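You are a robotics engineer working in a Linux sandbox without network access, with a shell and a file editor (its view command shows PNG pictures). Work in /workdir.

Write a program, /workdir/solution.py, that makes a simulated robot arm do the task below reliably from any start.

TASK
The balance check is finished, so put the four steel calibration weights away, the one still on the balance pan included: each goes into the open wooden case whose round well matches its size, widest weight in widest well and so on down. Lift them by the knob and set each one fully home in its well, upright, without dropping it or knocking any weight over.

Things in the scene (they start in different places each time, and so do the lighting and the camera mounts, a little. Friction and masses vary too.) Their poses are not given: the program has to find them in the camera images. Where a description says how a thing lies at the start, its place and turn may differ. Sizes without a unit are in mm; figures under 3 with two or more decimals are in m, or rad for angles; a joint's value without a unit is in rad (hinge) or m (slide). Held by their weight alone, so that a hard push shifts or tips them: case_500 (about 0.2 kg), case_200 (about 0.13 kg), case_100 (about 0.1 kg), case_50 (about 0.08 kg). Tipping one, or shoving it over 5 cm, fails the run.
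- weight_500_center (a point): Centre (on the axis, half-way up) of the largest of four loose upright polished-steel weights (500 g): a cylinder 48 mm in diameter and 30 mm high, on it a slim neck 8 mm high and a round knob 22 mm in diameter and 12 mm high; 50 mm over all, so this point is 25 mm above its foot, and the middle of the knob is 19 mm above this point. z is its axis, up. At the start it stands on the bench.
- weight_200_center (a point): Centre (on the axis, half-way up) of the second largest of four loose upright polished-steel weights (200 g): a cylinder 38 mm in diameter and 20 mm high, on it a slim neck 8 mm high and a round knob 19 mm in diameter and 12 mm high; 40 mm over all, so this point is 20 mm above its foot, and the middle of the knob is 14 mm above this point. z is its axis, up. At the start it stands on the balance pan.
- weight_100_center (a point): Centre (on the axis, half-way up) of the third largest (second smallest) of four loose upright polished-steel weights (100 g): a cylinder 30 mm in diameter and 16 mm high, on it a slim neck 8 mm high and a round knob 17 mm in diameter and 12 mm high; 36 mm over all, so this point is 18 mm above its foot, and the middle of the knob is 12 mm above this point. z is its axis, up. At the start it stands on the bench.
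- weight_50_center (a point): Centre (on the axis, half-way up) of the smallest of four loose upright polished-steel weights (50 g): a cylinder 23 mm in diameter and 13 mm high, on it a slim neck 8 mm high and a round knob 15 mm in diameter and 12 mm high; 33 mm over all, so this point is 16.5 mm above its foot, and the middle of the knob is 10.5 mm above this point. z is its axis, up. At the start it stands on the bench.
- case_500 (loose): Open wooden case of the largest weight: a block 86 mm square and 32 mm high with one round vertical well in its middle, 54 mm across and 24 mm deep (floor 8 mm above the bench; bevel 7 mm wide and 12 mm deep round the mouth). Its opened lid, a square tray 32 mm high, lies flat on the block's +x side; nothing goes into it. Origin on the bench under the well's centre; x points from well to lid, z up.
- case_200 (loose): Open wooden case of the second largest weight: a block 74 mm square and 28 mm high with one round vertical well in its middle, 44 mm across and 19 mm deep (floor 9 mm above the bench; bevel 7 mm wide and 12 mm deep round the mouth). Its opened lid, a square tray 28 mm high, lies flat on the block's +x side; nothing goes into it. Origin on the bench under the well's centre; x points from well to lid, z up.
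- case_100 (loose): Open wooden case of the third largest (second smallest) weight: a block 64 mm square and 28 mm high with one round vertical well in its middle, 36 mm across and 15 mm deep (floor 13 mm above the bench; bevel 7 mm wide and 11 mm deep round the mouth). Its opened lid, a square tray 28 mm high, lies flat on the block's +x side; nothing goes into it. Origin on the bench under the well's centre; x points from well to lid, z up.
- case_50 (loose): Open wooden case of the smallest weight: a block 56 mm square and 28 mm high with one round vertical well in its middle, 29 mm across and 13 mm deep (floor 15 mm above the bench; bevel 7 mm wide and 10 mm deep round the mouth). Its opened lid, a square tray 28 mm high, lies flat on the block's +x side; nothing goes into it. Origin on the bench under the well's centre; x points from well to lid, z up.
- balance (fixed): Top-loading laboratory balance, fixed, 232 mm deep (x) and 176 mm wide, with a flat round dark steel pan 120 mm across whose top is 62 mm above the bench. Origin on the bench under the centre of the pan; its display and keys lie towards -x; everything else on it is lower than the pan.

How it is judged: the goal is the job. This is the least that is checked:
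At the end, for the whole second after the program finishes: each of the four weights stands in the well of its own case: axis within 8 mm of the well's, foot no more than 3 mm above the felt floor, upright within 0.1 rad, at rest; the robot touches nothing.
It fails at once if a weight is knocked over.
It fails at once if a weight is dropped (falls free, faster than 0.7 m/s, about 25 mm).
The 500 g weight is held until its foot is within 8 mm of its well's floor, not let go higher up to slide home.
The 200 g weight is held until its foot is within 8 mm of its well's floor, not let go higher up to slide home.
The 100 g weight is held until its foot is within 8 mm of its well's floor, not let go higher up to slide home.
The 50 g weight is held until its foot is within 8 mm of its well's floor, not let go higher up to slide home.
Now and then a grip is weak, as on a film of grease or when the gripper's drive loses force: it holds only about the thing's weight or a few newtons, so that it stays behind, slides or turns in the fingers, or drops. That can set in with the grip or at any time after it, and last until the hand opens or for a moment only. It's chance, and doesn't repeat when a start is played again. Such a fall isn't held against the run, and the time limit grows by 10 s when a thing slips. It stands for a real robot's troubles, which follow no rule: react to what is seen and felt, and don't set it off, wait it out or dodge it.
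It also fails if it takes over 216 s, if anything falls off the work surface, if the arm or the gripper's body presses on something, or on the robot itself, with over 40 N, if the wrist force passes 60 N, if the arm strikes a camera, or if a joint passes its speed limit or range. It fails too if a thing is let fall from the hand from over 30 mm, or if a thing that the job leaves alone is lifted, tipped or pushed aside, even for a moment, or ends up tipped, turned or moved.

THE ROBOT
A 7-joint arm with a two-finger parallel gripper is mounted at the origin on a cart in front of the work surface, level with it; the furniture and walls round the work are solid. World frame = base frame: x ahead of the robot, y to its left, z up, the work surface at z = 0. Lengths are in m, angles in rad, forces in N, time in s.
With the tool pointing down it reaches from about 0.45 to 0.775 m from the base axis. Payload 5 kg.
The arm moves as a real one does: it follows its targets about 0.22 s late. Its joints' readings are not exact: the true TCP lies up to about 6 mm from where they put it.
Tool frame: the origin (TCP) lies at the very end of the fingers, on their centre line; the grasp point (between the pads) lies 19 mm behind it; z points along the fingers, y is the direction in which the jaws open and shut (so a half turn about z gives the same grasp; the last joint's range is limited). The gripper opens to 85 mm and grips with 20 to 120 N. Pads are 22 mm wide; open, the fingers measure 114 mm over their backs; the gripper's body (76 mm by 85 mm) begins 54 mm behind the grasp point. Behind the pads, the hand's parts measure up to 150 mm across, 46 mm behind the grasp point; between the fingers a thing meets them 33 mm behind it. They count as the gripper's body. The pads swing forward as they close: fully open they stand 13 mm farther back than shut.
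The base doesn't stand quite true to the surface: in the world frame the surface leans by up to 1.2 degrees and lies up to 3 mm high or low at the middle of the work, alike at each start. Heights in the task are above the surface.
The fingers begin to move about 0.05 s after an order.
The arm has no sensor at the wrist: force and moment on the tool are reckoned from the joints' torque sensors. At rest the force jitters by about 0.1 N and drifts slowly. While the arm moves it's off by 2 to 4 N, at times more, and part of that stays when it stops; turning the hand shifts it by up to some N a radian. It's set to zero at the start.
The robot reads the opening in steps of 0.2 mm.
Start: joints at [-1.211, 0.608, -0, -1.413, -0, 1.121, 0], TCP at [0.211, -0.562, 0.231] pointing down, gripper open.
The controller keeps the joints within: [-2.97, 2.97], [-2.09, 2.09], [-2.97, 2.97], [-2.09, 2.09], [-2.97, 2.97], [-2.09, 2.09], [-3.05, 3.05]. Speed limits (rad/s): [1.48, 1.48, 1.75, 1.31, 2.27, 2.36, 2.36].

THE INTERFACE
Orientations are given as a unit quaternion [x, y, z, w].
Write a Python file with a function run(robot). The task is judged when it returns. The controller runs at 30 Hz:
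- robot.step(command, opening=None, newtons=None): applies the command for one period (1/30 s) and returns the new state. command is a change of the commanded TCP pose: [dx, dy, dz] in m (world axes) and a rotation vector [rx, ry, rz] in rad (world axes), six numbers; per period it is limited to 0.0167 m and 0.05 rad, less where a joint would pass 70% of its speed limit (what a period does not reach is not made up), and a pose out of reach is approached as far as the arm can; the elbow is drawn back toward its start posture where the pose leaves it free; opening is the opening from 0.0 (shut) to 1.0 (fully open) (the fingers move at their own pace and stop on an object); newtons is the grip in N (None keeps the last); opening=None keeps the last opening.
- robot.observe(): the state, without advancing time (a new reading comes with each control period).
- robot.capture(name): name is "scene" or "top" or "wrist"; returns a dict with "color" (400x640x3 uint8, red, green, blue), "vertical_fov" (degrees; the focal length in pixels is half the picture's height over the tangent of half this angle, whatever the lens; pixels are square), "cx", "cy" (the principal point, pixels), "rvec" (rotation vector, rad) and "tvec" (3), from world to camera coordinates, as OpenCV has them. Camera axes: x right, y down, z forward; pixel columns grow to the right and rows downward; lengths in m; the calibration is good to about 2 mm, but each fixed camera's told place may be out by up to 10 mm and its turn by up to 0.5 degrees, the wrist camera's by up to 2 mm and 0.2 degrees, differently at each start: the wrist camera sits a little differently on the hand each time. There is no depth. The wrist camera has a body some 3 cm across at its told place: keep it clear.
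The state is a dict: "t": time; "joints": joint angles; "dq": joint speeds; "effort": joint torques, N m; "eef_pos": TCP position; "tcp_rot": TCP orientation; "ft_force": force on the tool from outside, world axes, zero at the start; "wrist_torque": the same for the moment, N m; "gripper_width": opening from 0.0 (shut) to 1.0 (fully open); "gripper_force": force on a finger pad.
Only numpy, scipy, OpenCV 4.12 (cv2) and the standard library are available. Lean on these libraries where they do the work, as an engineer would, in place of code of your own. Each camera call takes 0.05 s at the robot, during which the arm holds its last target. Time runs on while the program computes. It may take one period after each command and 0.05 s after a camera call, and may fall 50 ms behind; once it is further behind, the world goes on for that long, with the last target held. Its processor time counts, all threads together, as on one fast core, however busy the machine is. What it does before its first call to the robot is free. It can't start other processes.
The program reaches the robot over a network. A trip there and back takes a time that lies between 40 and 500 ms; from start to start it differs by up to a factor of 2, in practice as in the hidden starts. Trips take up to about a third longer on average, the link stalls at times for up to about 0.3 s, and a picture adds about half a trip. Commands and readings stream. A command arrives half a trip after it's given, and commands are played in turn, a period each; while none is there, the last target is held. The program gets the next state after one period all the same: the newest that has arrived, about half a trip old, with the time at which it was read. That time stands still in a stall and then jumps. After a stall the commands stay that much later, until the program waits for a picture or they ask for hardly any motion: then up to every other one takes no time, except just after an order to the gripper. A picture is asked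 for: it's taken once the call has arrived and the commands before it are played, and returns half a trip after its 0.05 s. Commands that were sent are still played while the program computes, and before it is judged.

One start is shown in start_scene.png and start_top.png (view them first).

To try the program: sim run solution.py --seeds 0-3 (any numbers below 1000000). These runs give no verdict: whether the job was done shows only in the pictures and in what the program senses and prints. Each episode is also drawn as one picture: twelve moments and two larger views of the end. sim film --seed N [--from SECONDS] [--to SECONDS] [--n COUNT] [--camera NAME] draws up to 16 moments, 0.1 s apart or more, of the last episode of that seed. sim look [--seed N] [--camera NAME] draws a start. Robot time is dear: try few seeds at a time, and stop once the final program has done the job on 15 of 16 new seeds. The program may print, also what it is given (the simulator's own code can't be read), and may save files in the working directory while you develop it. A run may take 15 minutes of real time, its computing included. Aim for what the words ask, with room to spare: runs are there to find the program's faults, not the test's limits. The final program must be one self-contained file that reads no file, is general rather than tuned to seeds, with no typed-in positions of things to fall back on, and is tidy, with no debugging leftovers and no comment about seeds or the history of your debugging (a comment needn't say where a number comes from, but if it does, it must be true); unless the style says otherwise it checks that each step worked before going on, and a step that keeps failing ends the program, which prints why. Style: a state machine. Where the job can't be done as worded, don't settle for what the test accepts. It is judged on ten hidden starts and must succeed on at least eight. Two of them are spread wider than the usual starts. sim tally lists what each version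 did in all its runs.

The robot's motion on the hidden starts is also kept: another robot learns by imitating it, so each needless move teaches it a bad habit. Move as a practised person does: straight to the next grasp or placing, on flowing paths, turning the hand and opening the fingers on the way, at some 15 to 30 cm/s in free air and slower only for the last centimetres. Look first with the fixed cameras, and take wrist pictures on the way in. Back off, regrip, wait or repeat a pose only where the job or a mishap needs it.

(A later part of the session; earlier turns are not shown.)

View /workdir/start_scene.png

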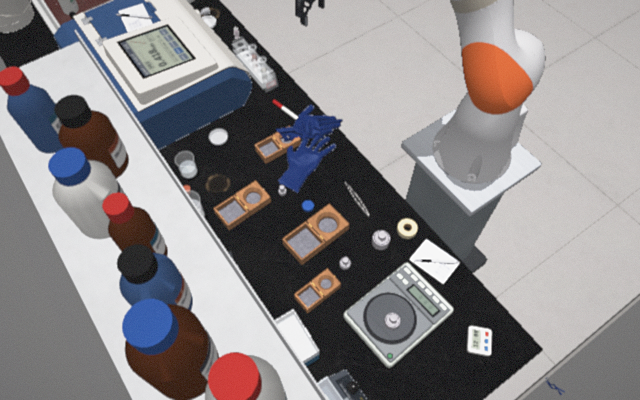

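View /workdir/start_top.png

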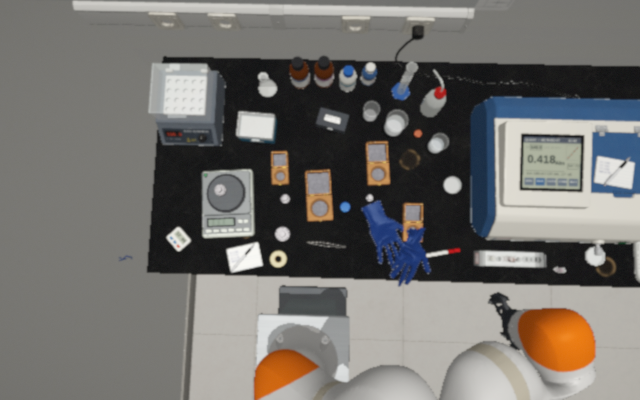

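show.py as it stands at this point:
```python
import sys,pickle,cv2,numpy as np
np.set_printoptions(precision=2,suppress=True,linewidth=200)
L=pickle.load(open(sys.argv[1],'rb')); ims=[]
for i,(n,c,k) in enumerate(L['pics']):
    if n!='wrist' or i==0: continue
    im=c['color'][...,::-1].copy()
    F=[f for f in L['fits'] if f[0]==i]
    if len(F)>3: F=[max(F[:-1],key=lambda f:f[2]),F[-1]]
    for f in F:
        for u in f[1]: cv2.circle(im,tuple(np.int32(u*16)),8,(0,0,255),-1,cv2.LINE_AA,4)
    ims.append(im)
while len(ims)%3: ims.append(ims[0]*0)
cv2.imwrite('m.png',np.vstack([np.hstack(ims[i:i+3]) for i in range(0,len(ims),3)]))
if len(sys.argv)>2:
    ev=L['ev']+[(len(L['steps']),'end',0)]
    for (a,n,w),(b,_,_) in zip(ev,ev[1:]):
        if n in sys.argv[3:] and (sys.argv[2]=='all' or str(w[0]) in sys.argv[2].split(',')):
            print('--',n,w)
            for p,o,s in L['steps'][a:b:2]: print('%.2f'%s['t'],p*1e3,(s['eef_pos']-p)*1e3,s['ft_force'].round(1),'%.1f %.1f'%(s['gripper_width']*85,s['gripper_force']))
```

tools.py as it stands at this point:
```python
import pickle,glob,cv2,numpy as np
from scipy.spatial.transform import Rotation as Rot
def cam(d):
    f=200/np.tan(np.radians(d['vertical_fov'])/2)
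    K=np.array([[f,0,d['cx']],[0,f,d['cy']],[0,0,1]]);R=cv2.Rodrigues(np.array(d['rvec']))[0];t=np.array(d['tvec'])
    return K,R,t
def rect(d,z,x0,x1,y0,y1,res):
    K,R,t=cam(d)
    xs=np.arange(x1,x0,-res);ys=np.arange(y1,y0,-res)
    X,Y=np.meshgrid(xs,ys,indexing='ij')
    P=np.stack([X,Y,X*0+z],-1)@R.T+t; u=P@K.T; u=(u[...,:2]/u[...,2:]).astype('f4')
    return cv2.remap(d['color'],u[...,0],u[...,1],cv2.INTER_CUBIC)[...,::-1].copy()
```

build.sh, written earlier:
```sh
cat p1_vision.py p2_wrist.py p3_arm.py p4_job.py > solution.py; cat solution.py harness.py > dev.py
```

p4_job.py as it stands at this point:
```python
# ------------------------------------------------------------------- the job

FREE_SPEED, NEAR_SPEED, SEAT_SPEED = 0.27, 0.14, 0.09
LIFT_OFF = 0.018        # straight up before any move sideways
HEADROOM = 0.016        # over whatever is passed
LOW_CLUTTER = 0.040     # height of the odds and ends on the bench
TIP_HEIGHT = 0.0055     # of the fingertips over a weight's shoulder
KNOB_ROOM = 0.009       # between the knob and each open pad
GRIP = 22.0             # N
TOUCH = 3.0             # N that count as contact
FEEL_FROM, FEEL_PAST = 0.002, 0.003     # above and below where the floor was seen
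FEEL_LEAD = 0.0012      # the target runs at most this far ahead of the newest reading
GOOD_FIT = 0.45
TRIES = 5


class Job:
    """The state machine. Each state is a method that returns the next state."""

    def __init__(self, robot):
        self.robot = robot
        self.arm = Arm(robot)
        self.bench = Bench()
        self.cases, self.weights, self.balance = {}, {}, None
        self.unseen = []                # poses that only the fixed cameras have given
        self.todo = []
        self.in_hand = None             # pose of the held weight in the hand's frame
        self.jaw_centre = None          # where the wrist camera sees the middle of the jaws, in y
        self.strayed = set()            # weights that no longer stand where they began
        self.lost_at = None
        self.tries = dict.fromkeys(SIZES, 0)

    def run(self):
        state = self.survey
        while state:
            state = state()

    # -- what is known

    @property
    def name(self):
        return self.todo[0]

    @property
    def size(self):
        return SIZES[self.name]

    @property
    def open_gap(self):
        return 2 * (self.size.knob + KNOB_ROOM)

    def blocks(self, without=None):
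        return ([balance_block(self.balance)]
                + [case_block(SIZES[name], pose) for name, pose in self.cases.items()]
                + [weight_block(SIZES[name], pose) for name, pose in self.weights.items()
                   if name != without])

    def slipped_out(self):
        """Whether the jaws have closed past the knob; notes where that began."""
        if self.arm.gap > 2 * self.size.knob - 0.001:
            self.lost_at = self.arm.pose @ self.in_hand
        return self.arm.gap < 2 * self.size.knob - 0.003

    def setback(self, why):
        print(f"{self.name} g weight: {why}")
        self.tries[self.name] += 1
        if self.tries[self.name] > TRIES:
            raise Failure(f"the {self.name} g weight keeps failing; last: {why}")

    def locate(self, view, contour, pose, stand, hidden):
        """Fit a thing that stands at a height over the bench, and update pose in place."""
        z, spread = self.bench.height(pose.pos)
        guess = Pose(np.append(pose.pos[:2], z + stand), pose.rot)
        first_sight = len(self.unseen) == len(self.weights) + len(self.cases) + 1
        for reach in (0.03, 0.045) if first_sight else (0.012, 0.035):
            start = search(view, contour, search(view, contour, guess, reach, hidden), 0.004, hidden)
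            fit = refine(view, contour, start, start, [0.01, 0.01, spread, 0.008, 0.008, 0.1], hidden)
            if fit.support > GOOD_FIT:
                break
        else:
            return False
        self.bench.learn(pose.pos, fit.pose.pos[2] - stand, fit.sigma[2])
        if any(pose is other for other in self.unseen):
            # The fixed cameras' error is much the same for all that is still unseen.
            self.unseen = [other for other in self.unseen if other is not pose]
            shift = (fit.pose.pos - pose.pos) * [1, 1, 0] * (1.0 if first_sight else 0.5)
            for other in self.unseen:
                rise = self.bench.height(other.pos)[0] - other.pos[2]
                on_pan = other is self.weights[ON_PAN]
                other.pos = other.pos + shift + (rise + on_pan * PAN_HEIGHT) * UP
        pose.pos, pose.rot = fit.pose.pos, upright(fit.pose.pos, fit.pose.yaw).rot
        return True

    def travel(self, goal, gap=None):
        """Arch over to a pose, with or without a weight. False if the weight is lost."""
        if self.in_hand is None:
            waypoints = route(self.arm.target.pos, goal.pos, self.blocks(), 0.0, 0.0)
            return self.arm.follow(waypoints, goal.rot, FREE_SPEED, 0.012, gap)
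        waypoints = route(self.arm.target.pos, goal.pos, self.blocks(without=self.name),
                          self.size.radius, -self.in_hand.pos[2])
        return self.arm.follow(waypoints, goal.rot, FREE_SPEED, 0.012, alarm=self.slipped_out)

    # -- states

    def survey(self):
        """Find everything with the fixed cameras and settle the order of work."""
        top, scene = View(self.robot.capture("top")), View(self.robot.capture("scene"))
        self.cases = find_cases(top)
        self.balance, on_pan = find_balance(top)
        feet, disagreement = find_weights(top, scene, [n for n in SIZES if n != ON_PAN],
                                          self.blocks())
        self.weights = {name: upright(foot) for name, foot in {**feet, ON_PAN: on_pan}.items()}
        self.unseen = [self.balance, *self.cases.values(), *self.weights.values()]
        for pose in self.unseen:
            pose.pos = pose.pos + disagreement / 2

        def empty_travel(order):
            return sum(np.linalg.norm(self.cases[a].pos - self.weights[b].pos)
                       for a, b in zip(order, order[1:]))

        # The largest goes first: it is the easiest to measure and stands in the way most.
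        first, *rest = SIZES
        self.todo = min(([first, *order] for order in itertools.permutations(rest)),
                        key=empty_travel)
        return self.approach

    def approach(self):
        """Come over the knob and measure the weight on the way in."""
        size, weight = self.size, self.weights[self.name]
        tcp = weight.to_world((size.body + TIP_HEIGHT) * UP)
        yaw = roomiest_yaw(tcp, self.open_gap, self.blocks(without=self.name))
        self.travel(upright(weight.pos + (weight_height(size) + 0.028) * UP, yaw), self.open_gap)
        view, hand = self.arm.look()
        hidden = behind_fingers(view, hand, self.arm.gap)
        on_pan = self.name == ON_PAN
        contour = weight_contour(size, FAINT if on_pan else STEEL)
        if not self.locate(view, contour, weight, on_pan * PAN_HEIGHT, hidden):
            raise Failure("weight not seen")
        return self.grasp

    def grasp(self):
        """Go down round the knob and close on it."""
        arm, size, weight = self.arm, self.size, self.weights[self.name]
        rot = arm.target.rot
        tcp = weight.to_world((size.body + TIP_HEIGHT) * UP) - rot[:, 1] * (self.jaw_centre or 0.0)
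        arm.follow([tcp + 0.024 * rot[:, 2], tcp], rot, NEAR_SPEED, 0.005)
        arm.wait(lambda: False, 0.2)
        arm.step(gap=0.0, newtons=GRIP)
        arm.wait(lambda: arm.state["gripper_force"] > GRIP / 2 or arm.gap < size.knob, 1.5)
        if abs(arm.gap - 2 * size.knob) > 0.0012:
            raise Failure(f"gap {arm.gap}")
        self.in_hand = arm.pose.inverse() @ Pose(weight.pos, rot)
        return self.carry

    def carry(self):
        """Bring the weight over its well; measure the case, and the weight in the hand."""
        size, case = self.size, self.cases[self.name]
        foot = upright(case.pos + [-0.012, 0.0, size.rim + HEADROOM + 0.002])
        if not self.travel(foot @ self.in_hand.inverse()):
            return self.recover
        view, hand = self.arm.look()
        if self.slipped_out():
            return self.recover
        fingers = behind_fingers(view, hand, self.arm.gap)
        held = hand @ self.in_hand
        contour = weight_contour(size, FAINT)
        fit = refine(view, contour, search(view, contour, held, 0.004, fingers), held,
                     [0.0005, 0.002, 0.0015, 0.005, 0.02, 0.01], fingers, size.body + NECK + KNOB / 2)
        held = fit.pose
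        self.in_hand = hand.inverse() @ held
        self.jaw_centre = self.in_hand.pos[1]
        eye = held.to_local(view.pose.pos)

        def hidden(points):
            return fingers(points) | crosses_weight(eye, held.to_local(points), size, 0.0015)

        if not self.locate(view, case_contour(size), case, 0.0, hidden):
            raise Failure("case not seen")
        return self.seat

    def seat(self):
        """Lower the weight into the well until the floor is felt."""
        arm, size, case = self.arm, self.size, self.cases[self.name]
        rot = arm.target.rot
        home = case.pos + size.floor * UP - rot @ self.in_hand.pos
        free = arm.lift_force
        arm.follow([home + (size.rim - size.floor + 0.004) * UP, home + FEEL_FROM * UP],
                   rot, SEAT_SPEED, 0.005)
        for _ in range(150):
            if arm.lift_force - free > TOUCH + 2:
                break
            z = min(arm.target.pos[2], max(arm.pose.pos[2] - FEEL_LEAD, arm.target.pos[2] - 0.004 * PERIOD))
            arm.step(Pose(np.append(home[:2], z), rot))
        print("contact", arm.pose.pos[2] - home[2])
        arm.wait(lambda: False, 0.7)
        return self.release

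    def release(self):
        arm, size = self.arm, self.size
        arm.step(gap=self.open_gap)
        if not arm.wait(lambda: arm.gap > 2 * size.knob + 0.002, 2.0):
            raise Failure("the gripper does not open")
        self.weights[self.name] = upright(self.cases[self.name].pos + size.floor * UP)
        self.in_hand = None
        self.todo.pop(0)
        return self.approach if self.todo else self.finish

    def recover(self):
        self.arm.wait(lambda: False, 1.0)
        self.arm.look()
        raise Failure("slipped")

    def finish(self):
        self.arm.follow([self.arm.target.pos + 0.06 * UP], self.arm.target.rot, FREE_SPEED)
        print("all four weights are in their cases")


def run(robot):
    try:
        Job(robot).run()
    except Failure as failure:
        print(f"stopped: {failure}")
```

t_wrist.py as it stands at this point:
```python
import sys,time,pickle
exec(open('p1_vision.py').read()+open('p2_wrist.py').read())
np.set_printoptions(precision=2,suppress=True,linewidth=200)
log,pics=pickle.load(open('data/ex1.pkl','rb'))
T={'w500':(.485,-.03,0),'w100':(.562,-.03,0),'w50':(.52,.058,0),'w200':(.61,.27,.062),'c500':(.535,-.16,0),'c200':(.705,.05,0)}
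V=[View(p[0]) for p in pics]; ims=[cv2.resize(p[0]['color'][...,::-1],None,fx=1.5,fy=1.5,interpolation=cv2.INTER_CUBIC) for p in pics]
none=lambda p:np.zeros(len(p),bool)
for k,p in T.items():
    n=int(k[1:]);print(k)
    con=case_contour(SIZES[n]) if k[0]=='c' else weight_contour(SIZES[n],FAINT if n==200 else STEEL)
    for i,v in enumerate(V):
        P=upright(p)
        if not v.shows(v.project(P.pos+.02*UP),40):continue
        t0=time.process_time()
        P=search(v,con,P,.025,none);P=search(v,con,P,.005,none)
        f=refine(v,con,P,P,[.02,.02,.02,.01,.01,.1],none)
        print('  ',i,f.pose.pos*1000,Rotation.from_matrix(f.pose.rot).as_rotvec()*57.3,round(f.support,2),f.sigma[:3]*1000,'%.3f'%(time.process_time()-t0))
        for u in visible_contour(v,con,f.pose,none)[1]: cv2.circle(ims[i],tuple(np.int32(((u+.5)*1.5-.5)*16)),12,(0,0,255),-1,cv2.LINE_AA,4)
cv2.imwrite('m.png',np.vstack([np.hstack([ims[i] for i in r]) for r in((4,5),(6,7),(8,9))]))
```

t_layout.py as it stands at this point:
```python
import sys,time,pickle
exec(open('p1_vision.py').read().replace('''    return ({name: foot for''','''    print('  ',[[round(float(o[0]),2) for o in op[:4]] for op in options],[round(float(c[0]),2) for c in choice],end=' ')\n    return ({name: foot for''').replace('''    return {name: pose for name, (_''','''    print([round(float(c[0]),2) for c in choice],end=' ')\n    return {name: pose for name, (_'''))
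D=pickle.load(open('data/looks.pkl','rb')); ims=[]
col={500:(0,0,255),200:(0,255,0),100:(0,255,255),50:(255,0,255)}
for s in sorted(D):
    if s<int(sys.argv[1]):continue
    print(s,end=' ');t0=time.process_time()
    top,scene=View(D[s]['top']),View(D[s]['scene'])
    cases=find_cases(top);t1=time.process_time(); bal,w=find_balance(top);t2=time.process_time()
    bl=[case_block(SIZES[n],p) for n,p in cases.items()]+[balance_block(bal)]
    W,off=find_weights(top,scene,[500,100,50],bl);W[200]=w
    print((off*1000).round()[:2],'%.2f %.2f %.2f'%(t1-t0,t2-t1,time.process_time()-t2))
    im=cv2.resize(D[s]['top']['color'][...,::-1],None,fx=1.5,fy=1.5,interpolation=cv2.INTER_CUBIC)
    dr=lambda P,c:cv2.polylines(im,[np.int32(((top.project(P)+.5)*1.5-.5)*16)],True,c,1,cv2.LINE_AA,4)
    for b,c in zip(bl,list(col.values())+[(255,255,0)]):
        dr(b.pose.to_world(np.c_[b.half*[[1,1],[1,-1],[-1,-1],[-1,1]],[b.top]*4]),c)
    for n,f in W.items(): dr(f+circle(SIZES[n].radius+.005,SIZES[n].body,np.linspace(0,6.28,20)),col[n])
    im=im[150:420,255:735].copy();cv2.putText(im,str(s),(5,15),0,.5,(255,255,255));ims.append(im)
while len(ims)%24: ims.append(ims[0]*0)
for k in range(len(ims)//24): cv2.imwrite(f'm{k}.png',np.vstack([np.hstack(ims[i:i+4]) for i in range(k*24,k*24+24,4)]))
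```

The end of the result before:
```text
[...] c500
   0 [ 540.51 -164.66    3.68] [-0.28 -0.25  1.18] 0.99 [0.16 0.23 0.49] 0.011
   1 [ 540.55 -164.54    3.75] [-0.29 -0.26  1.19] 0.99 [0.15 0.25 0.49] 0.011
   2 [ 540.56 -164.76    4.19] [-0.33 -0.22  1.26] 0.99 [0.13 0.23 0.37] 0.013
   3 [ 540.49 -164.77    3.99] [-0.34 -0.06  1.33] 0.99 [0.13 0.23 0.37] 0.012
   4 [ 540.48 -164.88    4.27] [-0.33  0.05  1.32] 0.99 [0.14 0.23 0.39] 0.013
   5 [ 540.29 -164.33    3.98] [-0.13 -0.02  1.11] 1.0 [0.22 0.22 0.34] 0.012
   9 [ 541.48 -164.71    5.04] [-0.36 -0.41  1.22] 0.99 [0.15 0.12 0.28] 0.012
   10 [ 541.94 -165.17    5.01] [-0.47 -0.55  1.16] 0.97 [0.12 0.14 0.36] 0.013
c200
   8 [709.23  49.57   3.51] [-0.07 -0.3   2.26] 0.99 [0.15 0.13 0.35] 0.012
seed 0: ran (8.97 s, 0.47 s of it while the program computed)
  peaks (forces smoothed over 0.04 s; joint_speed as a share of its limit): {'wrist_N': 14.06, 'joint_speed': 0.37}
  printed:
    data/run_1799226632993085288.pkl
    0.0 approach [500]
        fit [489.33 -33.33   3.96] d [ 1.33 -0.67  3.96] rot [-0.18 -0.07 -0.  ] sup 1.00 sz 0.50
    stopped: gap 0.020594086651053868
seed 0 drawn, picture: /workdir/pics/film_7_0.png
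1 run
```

```bash
cd /workdir; python3 show.py data/run_1799226632993085288.pkl all grasp; python3 -c "
import pickle
L=pickle.load(open('data/run_1799226632993085288.pkl','rb'))
for p,o,s in L['steps'][-24:]: print(s['t'],s['gripper_width']*85,s['gripper_force'],s['ft_force'])"
```

View /workdir/m.png

```text
-- grasp [500]
5.29 [484.84 -30.    77.38] [-0.65 -1.35  1.05] [-7.  -3.6  0. ] 40.0 0.0
5.36 [485.84 -30.74  74.29] [-1.47  0.08  3.93] [-7.  -3.4 -0.1] 40.0 0.0
5.42 [487.55 -32.01  68.68] [-3.05  1.77  9.45] [-7.  -3.6 -0. ] 40.0 0.0
5.48 [489.1  -33.16  60.34] [-4.56  3.07 17.72] [-6.9 -3.6 -0.1] 40.0 0.0
5.56 [489.33 -33.33  51.38] [-4.72  3.35 26.66] [-6.9 -3.7 -0. ] 40.0 0.0
5.62 [489.33 -33.33  44.83] [-4.72  3.42 33.19] [-7.  -3.6 -0.1] 40.0 0.0
5.68 [489.33 -33.33  40.94] [-4.71  3.42 37.02] [-7.  -3.8  0.2] 40.0 0.0
5.76 [489.33 -33.33  39.8 ] [-4.39  3.27 37.43] [-7.1 -3.1  0.7] 40.0 0.0
5.83 [489.33 -33.33  39.46] [-3.73  2.85 35.78] [-7.2 -2.4  1. ] 40.0 0.0
5.89 [489.33 -33.33  39.46] [-2.65  2.06 31.95] [-6.3 -2.4  1.3] 40.0 0.0
5.96 [489.33 -33.33  39.46] [-1.57  1.32 26.41] [-6.  -3.   0.9] 40.0 0.0
6.03 [489.33 -33.33  39.46] [-0.88  0.82 19.99] [-6.2 -1.7  0.3] 40.0 0.0
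6.08 [489.33 -33.33  39.46] [-0.53  0.49 14.47] [-6.1 -1.2 -0.8] 40.0 0.0
6.16 [489.33 -33.33  39.46] [-0.27  0.29  8.7 ] [-6.  -1.2 -1.1] 40.0 0.0
6.22 [489.33 -33.33  39.46] [-0.21  0.19  5.09] [-5.6 -2.2 -1. ] 40.0 0.0
6.29 [489.33 -33.33  39.46] [-0.19  0.13  2.86] [-5.5 -1.8 -0.7] 40.0 0.0
6.36 [489.33 -33.33  39.46] [-0.11  0.1   1.6 ] [-5.4 -1.6 -0.4] 40.0 0.0
6.42 [489.33 -33.33  39.46] [-0.06  0.06  0.87] [-5.5 -1.7 -0.4] 38.6 0.0
6.48 [489.33 -33.33  39.46] [-0.06  0.05  0.49] [-5.4 -1.6 -0.1] 30.5 0.0
6.56 [489.33 -33.33  39.46] [-0.05  0.05  0.26] [-5.8 -1.9  8.1] 20.6 23.2
6.62 [489.33 -33.33  39.46] [0.02 0.04 0.27] [-7.6 -1.3 10. ] 20.6 23.2
6.69 [489.33 -33.33  39.46] [0.02 0.05 0.24] [-8.1 -1.2 11.8] 20.6 23.4
6.76 [489.33 -33.33  39.46] [0.01 0.05 0.21] [-8.3 -1.1 12.7] 20.6 23.4
6.82 [489.33 -33.33  39.46] [0.03 0.06 0.22] [-8.4 -1.  13. ] 20.6 23.5
6.88 [489.33 -33.33  39.46] [-0.01  0.03  0.21] [-8.6 -1.  13.3] 20.6 23.5
6.96 [489.33 -33.33  39.46] [0.02 0.06 0.21] [-8.6 -0.9 13.5] 20.6 23.5
6.1917 39.99677985948478 0.0 [-5.64294068 -1.80247683 -0.87765287]
6.225 39.99677985948478 0.0 [-5.56377847 -2.17820973 -1.04350612]
6.2583 39.99677985948478 0.0 [-5.55845775 -1.96952605 -0.96641433]
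6.2917 39.99677985948478 0.0 [-5.5003066  -1.82610581 -0.74155835]
6.325 39.99677985948478 0.0 [-5.58766327 -1.61892437 -0.44129171]
6.3583 39.99677985948478 0.0 [-5.36434063 -1.59823724 -0.42644467]
6.3833 39.99677985948478 0.0 [-5.3218197  -1.56683201 -0.31883174]
6.425 38.63518735362998 0.0 [-5.47063812 -1.67623534 -0.38028961]
6.45 35.23120608899298 0.0 [-5.41046712 -1.58091132 -0.25479936]
6.4833 30.46563231850117 0.0 [-5.44591551 -1.56382547 -0.13366361]
6.525 24.338466042154568 2.9053960740566254 [-5.6297978   3.98536318  1.73251789]
6.5583 20.594086651053864 23.23908269405365 [-5.84934193 -1.94446324  8.13028079]
6.5833 20.594086651053864 23.171096742153168 [-7.230619   -1.2410429   8.81425662]
6.6167 20.594086651053864 23.242921829223633 [-7.55942999 -1.27295166  9.97542998]
6.6583 20.594086651053864 23.332787454128265 [-7.91953153 -1.198019   11.17939413]
6.6917 20.594086651053864 23.383689522743225 [-8.10729198 -1.19066951 11.79310467]
6.725 20.594086651053864 23.42235803604126 [-8.09607747 -1.19748026 12.32126113]
6.7583 20.594086651053864 23.44928115606308 [-8.33222932 -1.09605853 12.69030773]
6.7833 20.594086651053864 23.463795483112335 [-8.44561234 -1.013135   12.96218321]
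6.8167 20.594086651053864 23.478805124759674 [-8.3873267  -1.01483039 12.99332441]
6.8583 20.594086651053864 23.494073152542114 [-8.64684712 -1.02550165 13.18795186]
6.8833 20.594086651053864 23.500894904136658 [-8.58886568 -0.99699216 13.31737336]
6.9167 20.594086651053864 23.507618308067322 [-8.57868827 -1.04812276 13.30148449]
6.9583 20.594086651053864 23.51306140422821 [-8.58170845 -0.94229679 13.45198187]
```

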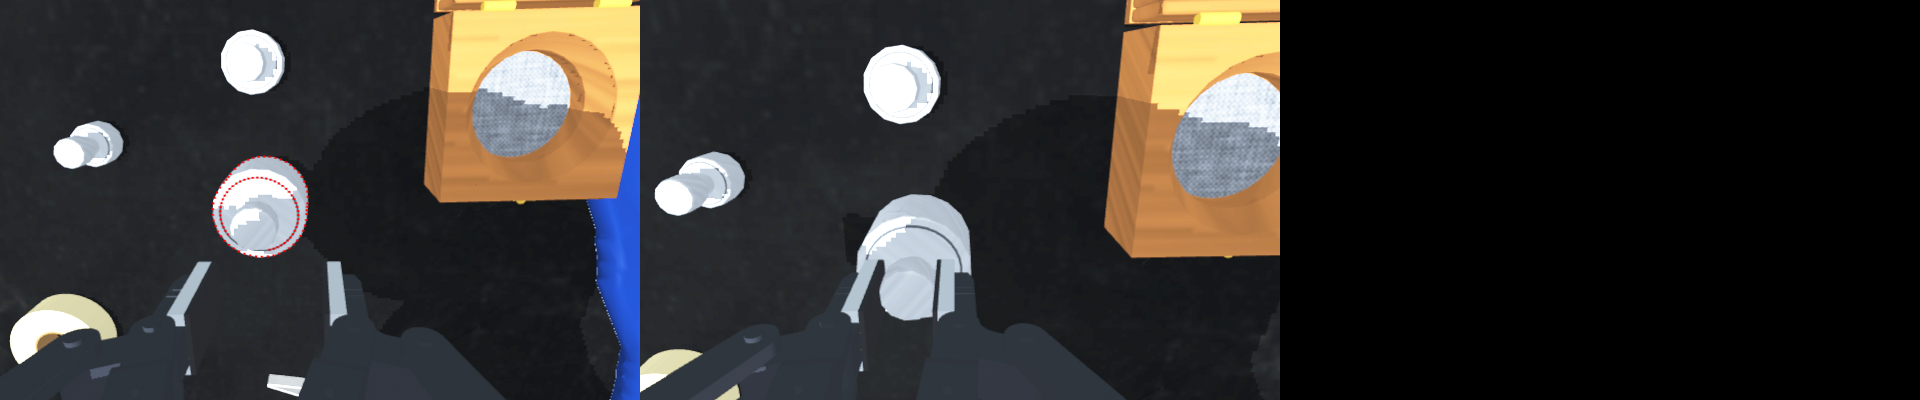

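```bash
cd /workdir; python3 - <<'E'
s=open('p4_job.py').read()
s=s.replace("if abs(arm.gap - 2 * size.knob) > 0.0012:","print('gap',arm.gap)\n        self.grip_gap = arm.gap\n        if abs(arm.gap - 2 * size.knob) > 0.003:")
s=s.replace("self.arm.gap > 2 * self.size.knob - 0.001","self.arm.gap > self.grip_gap - 0.001").replace("self.arm.gap < 2 * self.size.knob - 0.003","self.arm.gap < self.grip_gap - 0.004")
open('p4_job.py','w').write(s)
E
sh build.sh; sim run dev.py --seeds 0 | tee out.txt;  python3 show.py $(grep -o 'data/run.*pkl' out.txt) 500,50 seat release
```

View /workdir/m.png

```text
seed 0: ran (45.11 s, 0.47 s of it while the program computed)
  peaks (forces smoothed over 0.04 s; joint_speed as a share of its limit): {'wrist_N': 18.26, 'joint_speed': 0.53}
  printed:
    data/run_1799226674009322585.pkl
    0.0 approach [500]
        fit [489.33 -33.33   3.96] d [ 1.33 -0.67  3.96] rot [-0.18 -0.07  0.  ] sup 1.00 sz 0.50
    gap 0.020594086651053868
        fit [ 525.9  -154.66   53.33] d [ 0.13 -1.89  0.09] rot [-0.08 -0.13 -0.  ] sup 0.99 sz 0.86
        fit [ 541.44 -164.68    5.1 ] d [0.41 0.02 1.26] rot [-0.25 -0.14  1.1 ] sup 1.00 sz 0.32
    contact 0.0006049062399922853
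    11.6 approach [100]
        fit [561.9  -30.25   2.93] d [-0.33 -0.01 -1.11] rot [0.04 0.33 0.  ] sup 0.98 sz 0.72
    gap 0.015488114754098361
        fit [ 642.5  -275.26   51.93] d [-0.16  0.21 -0.02] rot [-0.02  0.36  0.  ] sup 1.00 sz 0.67
        fit [ 659.9  -284.54    7.04] d [ 0.78 -0.08  1.59] rot [-0.2  -0.13 -0.62] sup 1.00 sz 0.33
    contact -0.0009724624121010758
    20.9 approach [200]
        fit [602.75 263.01  63.54] d [ 1.12 -0.4   2.54] rot [ 0.03  0.17 -0.  ] sup 0.83 sz 0.74
    gap 0.017530503512880564
        fit [693.79  56.56  51.33] d [-0.23 -0.03 -0.8 ] rot [ 0.04  0.29 -0.  ] sup 0.96 sz 0.62
        fit [709.31  49.43   3.3 ] d [-0.1  -0.19 -0.53] rot [-0.17 -0.11  2.34] sup 1.00 sz 0.31
    contact -0.000546283223322161
    31.6 approach [50]
        fit [520.85  56.12   3.17] d [0.16 0.18 0.22] rot [-0.11  0.13  0.  ] sup 0.93 sz 0.68
    gap 0.01344572599531616
        fit [ 434.72 -458.6    53.5 ] d [-0.29  0.04 -0.66] rot [ 0.01  0.69 -0.  ] sup 1.00 sz 0.73
        fit [ 449.87 -472.22    9.27] d [ 0.82 -0.13  1.32] rot [-0.23 -0.04 -0.43] sup 1.00 sz 0.36
    contact -0.00024194897121078418
    42.0 finish []
    all four weights are in their cases
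seed 0 drawn, picture: /workdir/pics/film_8_0.png
1 run
-- seat [500]
8.26 [ 529.44 -164.07   89.12] [-1.05  1.39  0.25] [-5.6 -1.  -5. ] 20.6 22.2
8.32 [ 531.74 -163.81   86.72] [-3.13  0.52  2.68] [-6.  -1.2 -4.7] 20.6 22.2
8.39 [ 535.59 -163.38   82.59] [-6.91 -0.29  6.84] [-6.1 -1.  -4.7] 20.6 22.2
8.46 [ 539.16 -162.97   77.8 ] [-10.39  -0.81  11.64] [-6.  -0.8 -4.7] 20.6 22.2
8.52 [ 540.94 -162.77   72.11] [-12.15  -1.15  17.33] [-6.1 -1.  -4.8] 20.6 22.2
8.59 [ 541.25 -162.74   66.12] [-12.44  -1.28  23.33] [-6.  -0.8 -4.8] 20.6 22.2
8.66 [ 541.26 -162.73   60.12] [-12.38  -1.26  29.24] [-6.3 -0.9 -4.6] 20.6 22.2
8.72 [ 541.26 -162.73   54.58] [-11.86  -1.29  34.26] [-6.6 -1.1 -3.9] 20.6 22.2
8.79 [ 541.26 -162.73   51.55] [-10.4   -1.17  35.78] [-6.7 -1.6 -3.7] 20.6 22.2
8.86 [ 541.26 -162.73   50.87] [-8.03 -0.9  33.87] [-6.5 -1.7 -3.3] 20.6 22.2
8.93 [ 541.26 -162.73   50.75] [-5.41 -0.58 30.35] [-6.1 -1.9 -3.2] 20.6 22.2
8.99 [ 541.26 -162.73   50.75] [-3.32 -0.31 25.82] [-6.2 -2.4 -3.1] 20.6 22.2
9.05 [ 541.26 -162.73   50.75] [-2.1  -0.18 21.31] [-6.9 -2.9 -4.1] 20.6 22.2
9.12 [ 541.26 -162.73   50.75] [-1.13 -0.06 15.2 ] [-6.8 -2.7 -4. ] 20.6 22.2
9.19 [ 541.26 -162.73   50.75] [-0.71  0.04 10.07] [-6.4 -3.1 -4.3] 20.6 22.2
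9.24 [ 541.26 -162.73   50.75] [-0.56  0.05  6.95] [-6.7 -2.5 -4.3] 20.6 22.2
9.32 [ 541.26 -162.73   50.75] [-0.4   0.07  3.45] [-6.4 -2.3 -3.8] 20.6 22.2
9.39 [ 541.26 -162.73   50.75] [-0.32  0.08  1.85] [-6.2 -2.1 -4. ] 20.6 22.2
9.46 [ 541.26 -162.73   50.75] [-0.24  0.08  0.96] [-6.3 -2.4 -3.9] 20.6 22.2
9.53 [ 541.26 -162.73   50.49] [-0.23  0.07  0.72] [-6.  -2.5 -4. ] 20.6 22.2
9.59 [ 541.26 -162.73   50.22] [-0.2   0.06  0.7 ] [-6.2 -2.5 -3.9] 20.6 22.2
9.66 [ 541.26 -162.73   49.95] [-0.2   0.07  0.8 ] [-6.3 -2.8 -3.9] 20.6 22.2
9.72 [ 541.26 -162.73   49.69] [-0.2   0.04  1.01] [-6.3 -2.7 -3.8] 20.6 22.2
9.78 [ 541.26 -162.73   49.46] [-0.18  0.05  1.18] [-6.3 -2.8 -3.8] 20.6 22.2
9.86 [ 541.26 -162.73   49.44] [-0.18  0.05  1.16] [-6.4 -2.8 -3.8] 20.6 22.2
9.93 [ 541.26 -162.73   49.38] [-0.14  0.07  1.19] [-6.1 -2.8 -3.6] 20.6 22.2
9.99 [ 541.26 -162.73   49.33] [-0.17  0.04  1.09] [-6.3 -2.9 -3.6] 20.6 22.2
10.06 [ 541.26 -162.73   49.15] [-0.17  0.07  1.07] [-6.2 -2.7 -3.6] 20.6 22.2
10.12 [ 541.26 -162.73   48.92] [-0.18  0.05  1.12] [-6.1 -2.7 -3.5] 20.6 22.2
10.19 [ 541.26 -162.73   48.71] [-0.16  0.03  1.09] [-6.  -2.6 -3.5] 20.6 22.2
10.26 [ 541.26 -162.73   48.47] [-0.18  0.08  1.12] [-6.2 -2.8 -3.7] 20.6 22.2
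10.32 [ 541.26 -162.73   48.32] [-0.16  0.08  1.14] [-6.2 -2.8 -3.5] 20.6 22.2
10.39 [ 541.26 -162.73   48.17] [-0.13  0.05  1.19] [-6.5 -2.8 -1.2] 20.6 22.4
10.46 [ 541.26 -162.73   48.16] [-0.12 -0.01  1.17] [-6.8 -2.6  1.9] 20.6 22.6
10.52 [ 541.26 -162.73   48.16] [-0.09  0.03  1.11] [-7.3 -2.3  5.1] 20.6 22.8
10.59 [ 541.26 -162.73   48.16] [0.01 0.01 1.05] [-7.9 -2.1 10. ] 20.6 23.2
10.66 [ 541.26 -162.73   48.16] [0.09 0.   1.  ] [-8.4 -2.1 14.9] 20.6 23.5
10.72 [ 541.26 -162.73   48.16] [ 0.16 -0.04  0.9 ] [-9.3 -1.9 17.9] 20.6 23.8
10.78 [ 541.26 -162.73   48.16] [ 0.23 -0.09  0.79] [-8.6 -1.4 16.9] 20.6 23.7
10.86 [ 541.26 -162.73   48.16] [ 0.29 -0.05  0.65] [-8.3 -1.8 18.1] 20.6 23.9
10.93 [ 541.26 -162.73   48.16] [ 0.28 -0.03  0.55] [-8.1 -1.8 17.4] 20.6 23.9
10.99 [ 541.26 -162.73   48.16] [ 0.31 -0.05  0.52] [-8.2 -1.5 18.2] 20.6 24.0
11.05 [ 541.26 -162.73   48.16] [ 0.28 -0.06  0.52] [-8.4 -1.5 18.9] 20.6 24.0
11.12 [ 541.26 -162.73   48.16] [ 0.28 -0.04  0.47] [-8.5 -1.5 19.2] 20.6 24.0
-- release [500]
11.16 [ 541.26 -162.73   48.16] [ 0.32 -0.02  0.51] [-8.6 -1.4 19.4] 20.6 24.0
11.22 [ 541.26 -162.73   48.16] [ 0.3  -0.04  0.46] [-8.  -1.6 17.7] 20.6 23.9
11.28 [ 541.26 -162.73   48.16] [ 0.32 -0.05  0.46] [-8.1 -1.6 18.1] 20.6 24.0
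11.35 [ 541.26 -162.73   48.16] [ 0.31 -0.05  0.47] [-8.2 -1.5 18.2] 20.6 24.0
11.43 [ 541.26 -162.73   48.16] [ 0.31 -0.05  0.45] [-8.2 -1.6 18.3] 20.6 24.0
11.48 [ 541.26 -162.73   48.16] [ 0.31 -0.06  0.47] [-8.2 -1.5 18.2] 20.6 24.0
11.55 [ 541.26 -162.73   48.16] [0.21 0.03 0.28] [-6.  -2.5  1.4] 25.4 0.0
-- seat [50]
38.27 [ 433.4  -467.92   72.37] [-0.32  1.38  0.39] [-5.1 -2.  -1.4] 13.4 22.3
38.33 [ 436.12 -468.34   70.48] [-3.17  1.2   2.24] [-4.8 -1.6 -1.5] 13.4 22.3
38.40 [ 440.73 -469.04   67.26] [-7.82  1.61  5.44] [-5.  -1.7 -1.1] 13.4 22.3
38.47 [ 445.47 -469.76   63.66] [-12.6    2.17   9.04] [-4.9 -1.6 -1.2] 13.4 22.3
38.53 [ 448.89 -470.28   59.27] [-16.02   2.56  13.46] [-4.9 -1.5 -1.2] 13.4 22.3
38.60 [ 450.02 -470.45   53.58] [-17.16   2.69  19.15] [-5.  -1.5 -1.3] 13.4 22.3
38.67 [ 450.13 -470.47   48.52] [-17.16   2.7   24.13] [-5.3 -1.4 -1.1] 13.4 22.3
38.73 [ 450.14 -470.47   46.38] [-16.62   2.54  25.88] [-5.6 -1.5 -0.6] 13.4 22.3
38.80 [ 450.14 -470.47   45.73] [-14.58   2.16  25.19] [-6.  -2.3 -0.7] 13.4 22.3
38.87 [ 450.14 -470.47   45.73] [-11.79   1.72  23.14] [-6.1 -2.5 -0.7] 13.4 22.3
38.93 [ 450.14 -470.47   45.73] [-8.52  1.21 20.58] [-5.5 -1.8 -0.8] 13.4 22.3
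38.99 [ 450.14 -470.47   45.73] [-5.77  0.81 17.67] [-5.6 -1.2  0.1] 13.4 22.3
39.07 [ 450.14 -470.47   45.73] [-3.22  0.45 12.94] [-6.1 -1.2  0. ] 13.4 22.3
39.13 [ 450.14 -470.47   45.73] [-1.85  0.34  8.65] [-5.9 -0.1 -0.2] 13.4 22.3
39.20 [ 450.14 -470.47   45.73] [-1.07  0.25  5.26] [-6.2 -0.5 -0.8] 13.4 22.3
39.27 [ 450.14 -470.47   45.73] [-0.63  0.15  3.06] [-6.4 -0.9 -0.4] 13.4 22.3
39.33 [ 450.14 -470.47   45.73] [-0.38  0.14  1.68] [-6.3 -0.7 -0.1] 13.4 22.3
39.40 [ 450.14 -470.47   45.73] [-0.21  0.09  0.92] [-6.1 -0.8  0.1] 13.4 22.3
39.46 [ 450.14 -470.47   45.46] [-0.13  0.09  0.78] [-6.1 -0.8  0.2] 13.4 22.3
39.53 [ 450.14 -470.47   45.19] [-0.08  0.07  0.79] [-6.2 -0.8  0.1] 13.4 22.3
39.58 [ 450.14 -470.47   44.93] [-0.09  0.01  0.95] [-6.2 -0.8  0.1] 13.4 22.3
39.67 [ 450.14 -470.47   44.66] [-0.05  0.05  1.12] [-6.3 -0.8  0.3] 13.4 22.3
39.73 [ 450.14 -470.47   44.56] [-0.01  0.04  1.19] [-6.2 -0.7  0.3] 13.4 22.3
39.80 [ 450.14 -470.47   44.55] [-0.03  0.01  1.19] [-6.3 -0.6  0.3] 13.4 22.3
39.86 [ 450.14 -470.47   44.51] [-0.03  0.02  1.18] [-6.2 -0.6  0.4] 13.4 22.3
39.93 [ 450.14 -470.47   44.43] [-0.02  0.01  1.14] [-6.1 -0.6  0.5] 13.4 22.3
40.00 [ 450.14 -470.47   44.26] [-0.04  0.04  1.11] [-6.  -0.6  0.3] 13.4 22.3
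40.07 [ 450.14 -470.47   44.1 ] [-0.04  0.    1.07] [-6.2 -0.7 -0.1] 13.4 22.3
40.13 [ 450.14 -470.47   43.83] [-0.02  0.03  1.1 ] [-6.2 -0.6 -0.1] 13.4 22.3
40.20 [ 450.14 -470.47   43.66] [-0.03  0.04  1.1 ] [-6.1 -0.6  0.1] 13.4 22.3
40.26 [ 450.14 -470.47   43.53] [-0.04  0.05  1.12] [-6.1 -0.8  0.1] 13.4 22.3
40.33 [ 450.14 -470.47   43.44] [-0.01  0.01  1.15] [-6.1 -0.8  0. ] 13.4 22.3
40.39 [ 450.14 -470.47   43.36] [-0.02  0.04  1.14] [-6.1 -0.7  0.1] 13.4 22.3
40.47 [ 450.14 -470.47   43.26] [-0.02  0.05  1.1 ] [-6.1 -0.5  0.2] 13.4 22.3
40.52 [ 450.14 -470.47   43.1 ] [-0.05  0.05  1.13] [-6.1 -0.5  0.3] 13.4 22.3
40.58 [ 450.14 -470.47   42.94] [-0.04  0.01  1.14] [-6.1 -0.5  0.1] 13.4 22.3
40.66 [ 450.14 -470.47   42.75] [-0.03  0.05  1.12] [-5.9 -0.4  0.4] 13.4 22.3
40.73 [ 450.14 -470.47   42.59] [-0.03  0.03  1.11] [-6.2 -0.5  0.4] 13.4 22.3
40.80 [ 450.14 -470.47   42.45] [-0.03  0.04  1.12] [-6.2 -0.2  1. ] 13.4 22.3
40.86 [ 450.14 -470.47   42.36] [ 0.   -0.01  1.18] [-6.4  0.1  3.1] 13.4 22.5
40.93 [ 450.14 -470.47   42.34] [ 0.01 -0.04  1.14] [-6.8  0.3  5.5] 13.4 22.6
41.00 [ 450.14 -470.47   42.34] [ 0.07 -0.08  1.12] [-7.1  0.6  7.7] 13.4 22.8
41.05 [ 450.14 -470.47   42.34] [ 0.1  -0.08  1.05] [-7.1  0.8  9.7] 13.4 22.9
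41.13 [ 450.14 -470.47   42.34] [ 0.15 -0.16  1.02] [-7.5  1.2 13.5] 13.4 23.2
41.20 [ 450.14 -470.47   42.34] [ 0.17 -0.24  0.95] [-7.8  1.6 16.3] 13.4 23.5
41.26 [ 450.14 -470.47   42.34] [ 0.24 -0.22  0.92] [-7.9  1.8 18.7] 13.4 23.6
41.33 [ 450.14 -470.47   42.34] [ 0.25 -0.26  0.79] [-7.5  1.5 18.4] 13.4 23.6
41.39 [ 450.14 -470.47   42.34] [ 0.25 -0.29  0.76] [-7.1  0.9 14.6] 13.4 23.3
41.47 [ 450.14 -470.47   42.34] [ 0.28 -0.26  0.67] [-7.3  1.6 17.9] 13.4 23.6
41.53 [ 450.14 -470.47   42.34] [ 0.3  -0.29  0.7 ] [-7.5  1.6 18.2] 13.4 23.7
41.60 [ 450.14 -470.47   42.34] [ 0.3  -0.26  0.67] [-7.5  1.8 18.4] 13.4 23.7
-- release [50]
41.63 [ 450.14 -470.47   42.34] [ 0.32 -0.23  0.68] [-7.5  1.9 18.4] 13.4 23.7
41.70 [ 450.14 -470.47   42.34] [ 0.3  -0.27  0.68] [-7.5  1.8 18.6] 13.4 23.7
41.77 [ 450.14 -470.47   42.34] [ 0.3  -0.26  0.67] [-7.7  1.8 18.7] 13.4 23.7
41.83 [ 450.14 -470.47   42.34] [ 0.28 -0.29  0.65] [-7.5  1.8 18.6] 13.4 23.7
41.90 [ 450.14 -470.47   42.34] [ 0.29 -0.28  0.68] [-7.6  1.7 18.7] 13.4 23.7
41.97 [ 450.14 -470.47   42.34] [ 0.28 -0.28  0.66] [-7.5  1.7 18.7] 13.4 23.7
42.03 [ 450.14 -470.47   42.34] [ 0.13 -0.13  0.32] [-6.3 -0.1  0.2] 19.4 0.0
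```

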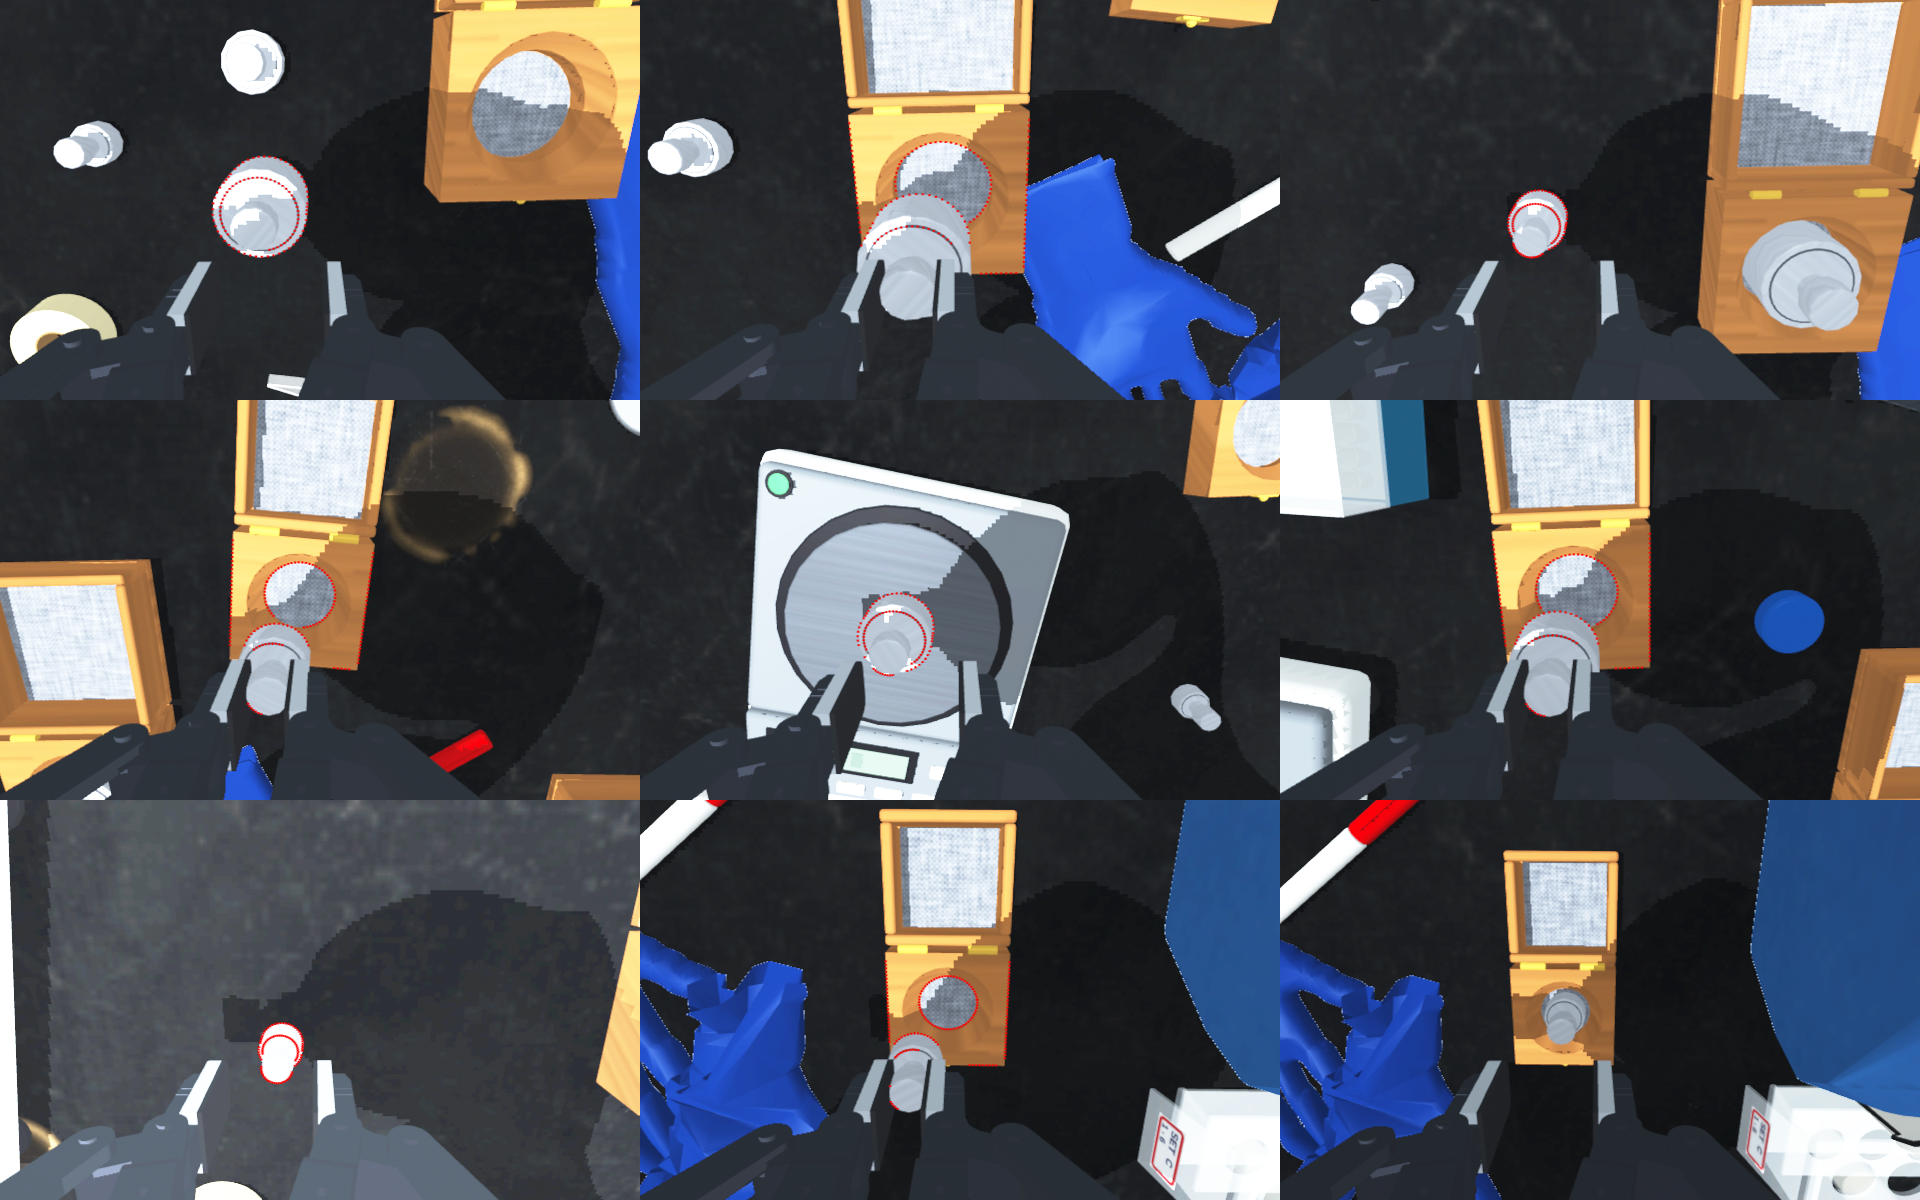

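```bash
cd /workdir; python3 - <<'E'
import pickle,glob
exec(open('p1_vision.py').read())
np.set_printoptions(precision=3,suppress=True)
L=pickle.load(open('data/run_1799226674009322585.pkl','rb'))
def tri(obs):
    A=np.zeros((3,3));b=np.zeros(3)
    for v,u in obs:
        d=v.on_level(np.array(u,float),0)-v.pose.pos;d/=np.linalg.norm(d);M=np.eye(3)-np.outer(d,d);A+=M;b+=M@v.pose.pos
    return np.linalg.solve(A,b)
a,b=View(L['pics'][-2][1]),View(L['pics'][-1][1])
print(tri([(a,(525,135)),(b,(472,148))]),tri([(a,(577,270)),(b,(517,266))]))
D=pickle.load(open('data/looks.pkl','rb'))
C=np.array([p.pos[:2].tolist()+[p.yaw] for s in D for p in find_cases(View(D[s]['top'])).values()]);print(C.min(0),C.max(0),np.sort(C[:,1])[:8],np.hypot(C[:,0],C[:,1]).max())
import tools
d=D[2];cv2.imwrite('m.png',np.vstack([np.hstack([tools.rect(d[c],z,.2,.9,-.9,-.3,.001) for c in('top','scene')]) for z in(.05,.15)]))
E
```

View /workdir/m.png

```text
[ 0.483 -0.581  0.012] [ 0.419 -0.606  0.037]
[ 0.42  -0.486 -0.16 ] [0.714 0.138 0.16 ] [-0.486 -0.486 -0.468 -0.462 -0.456 -0.453 -0.45  -0.444] 0.7223524070701227
```

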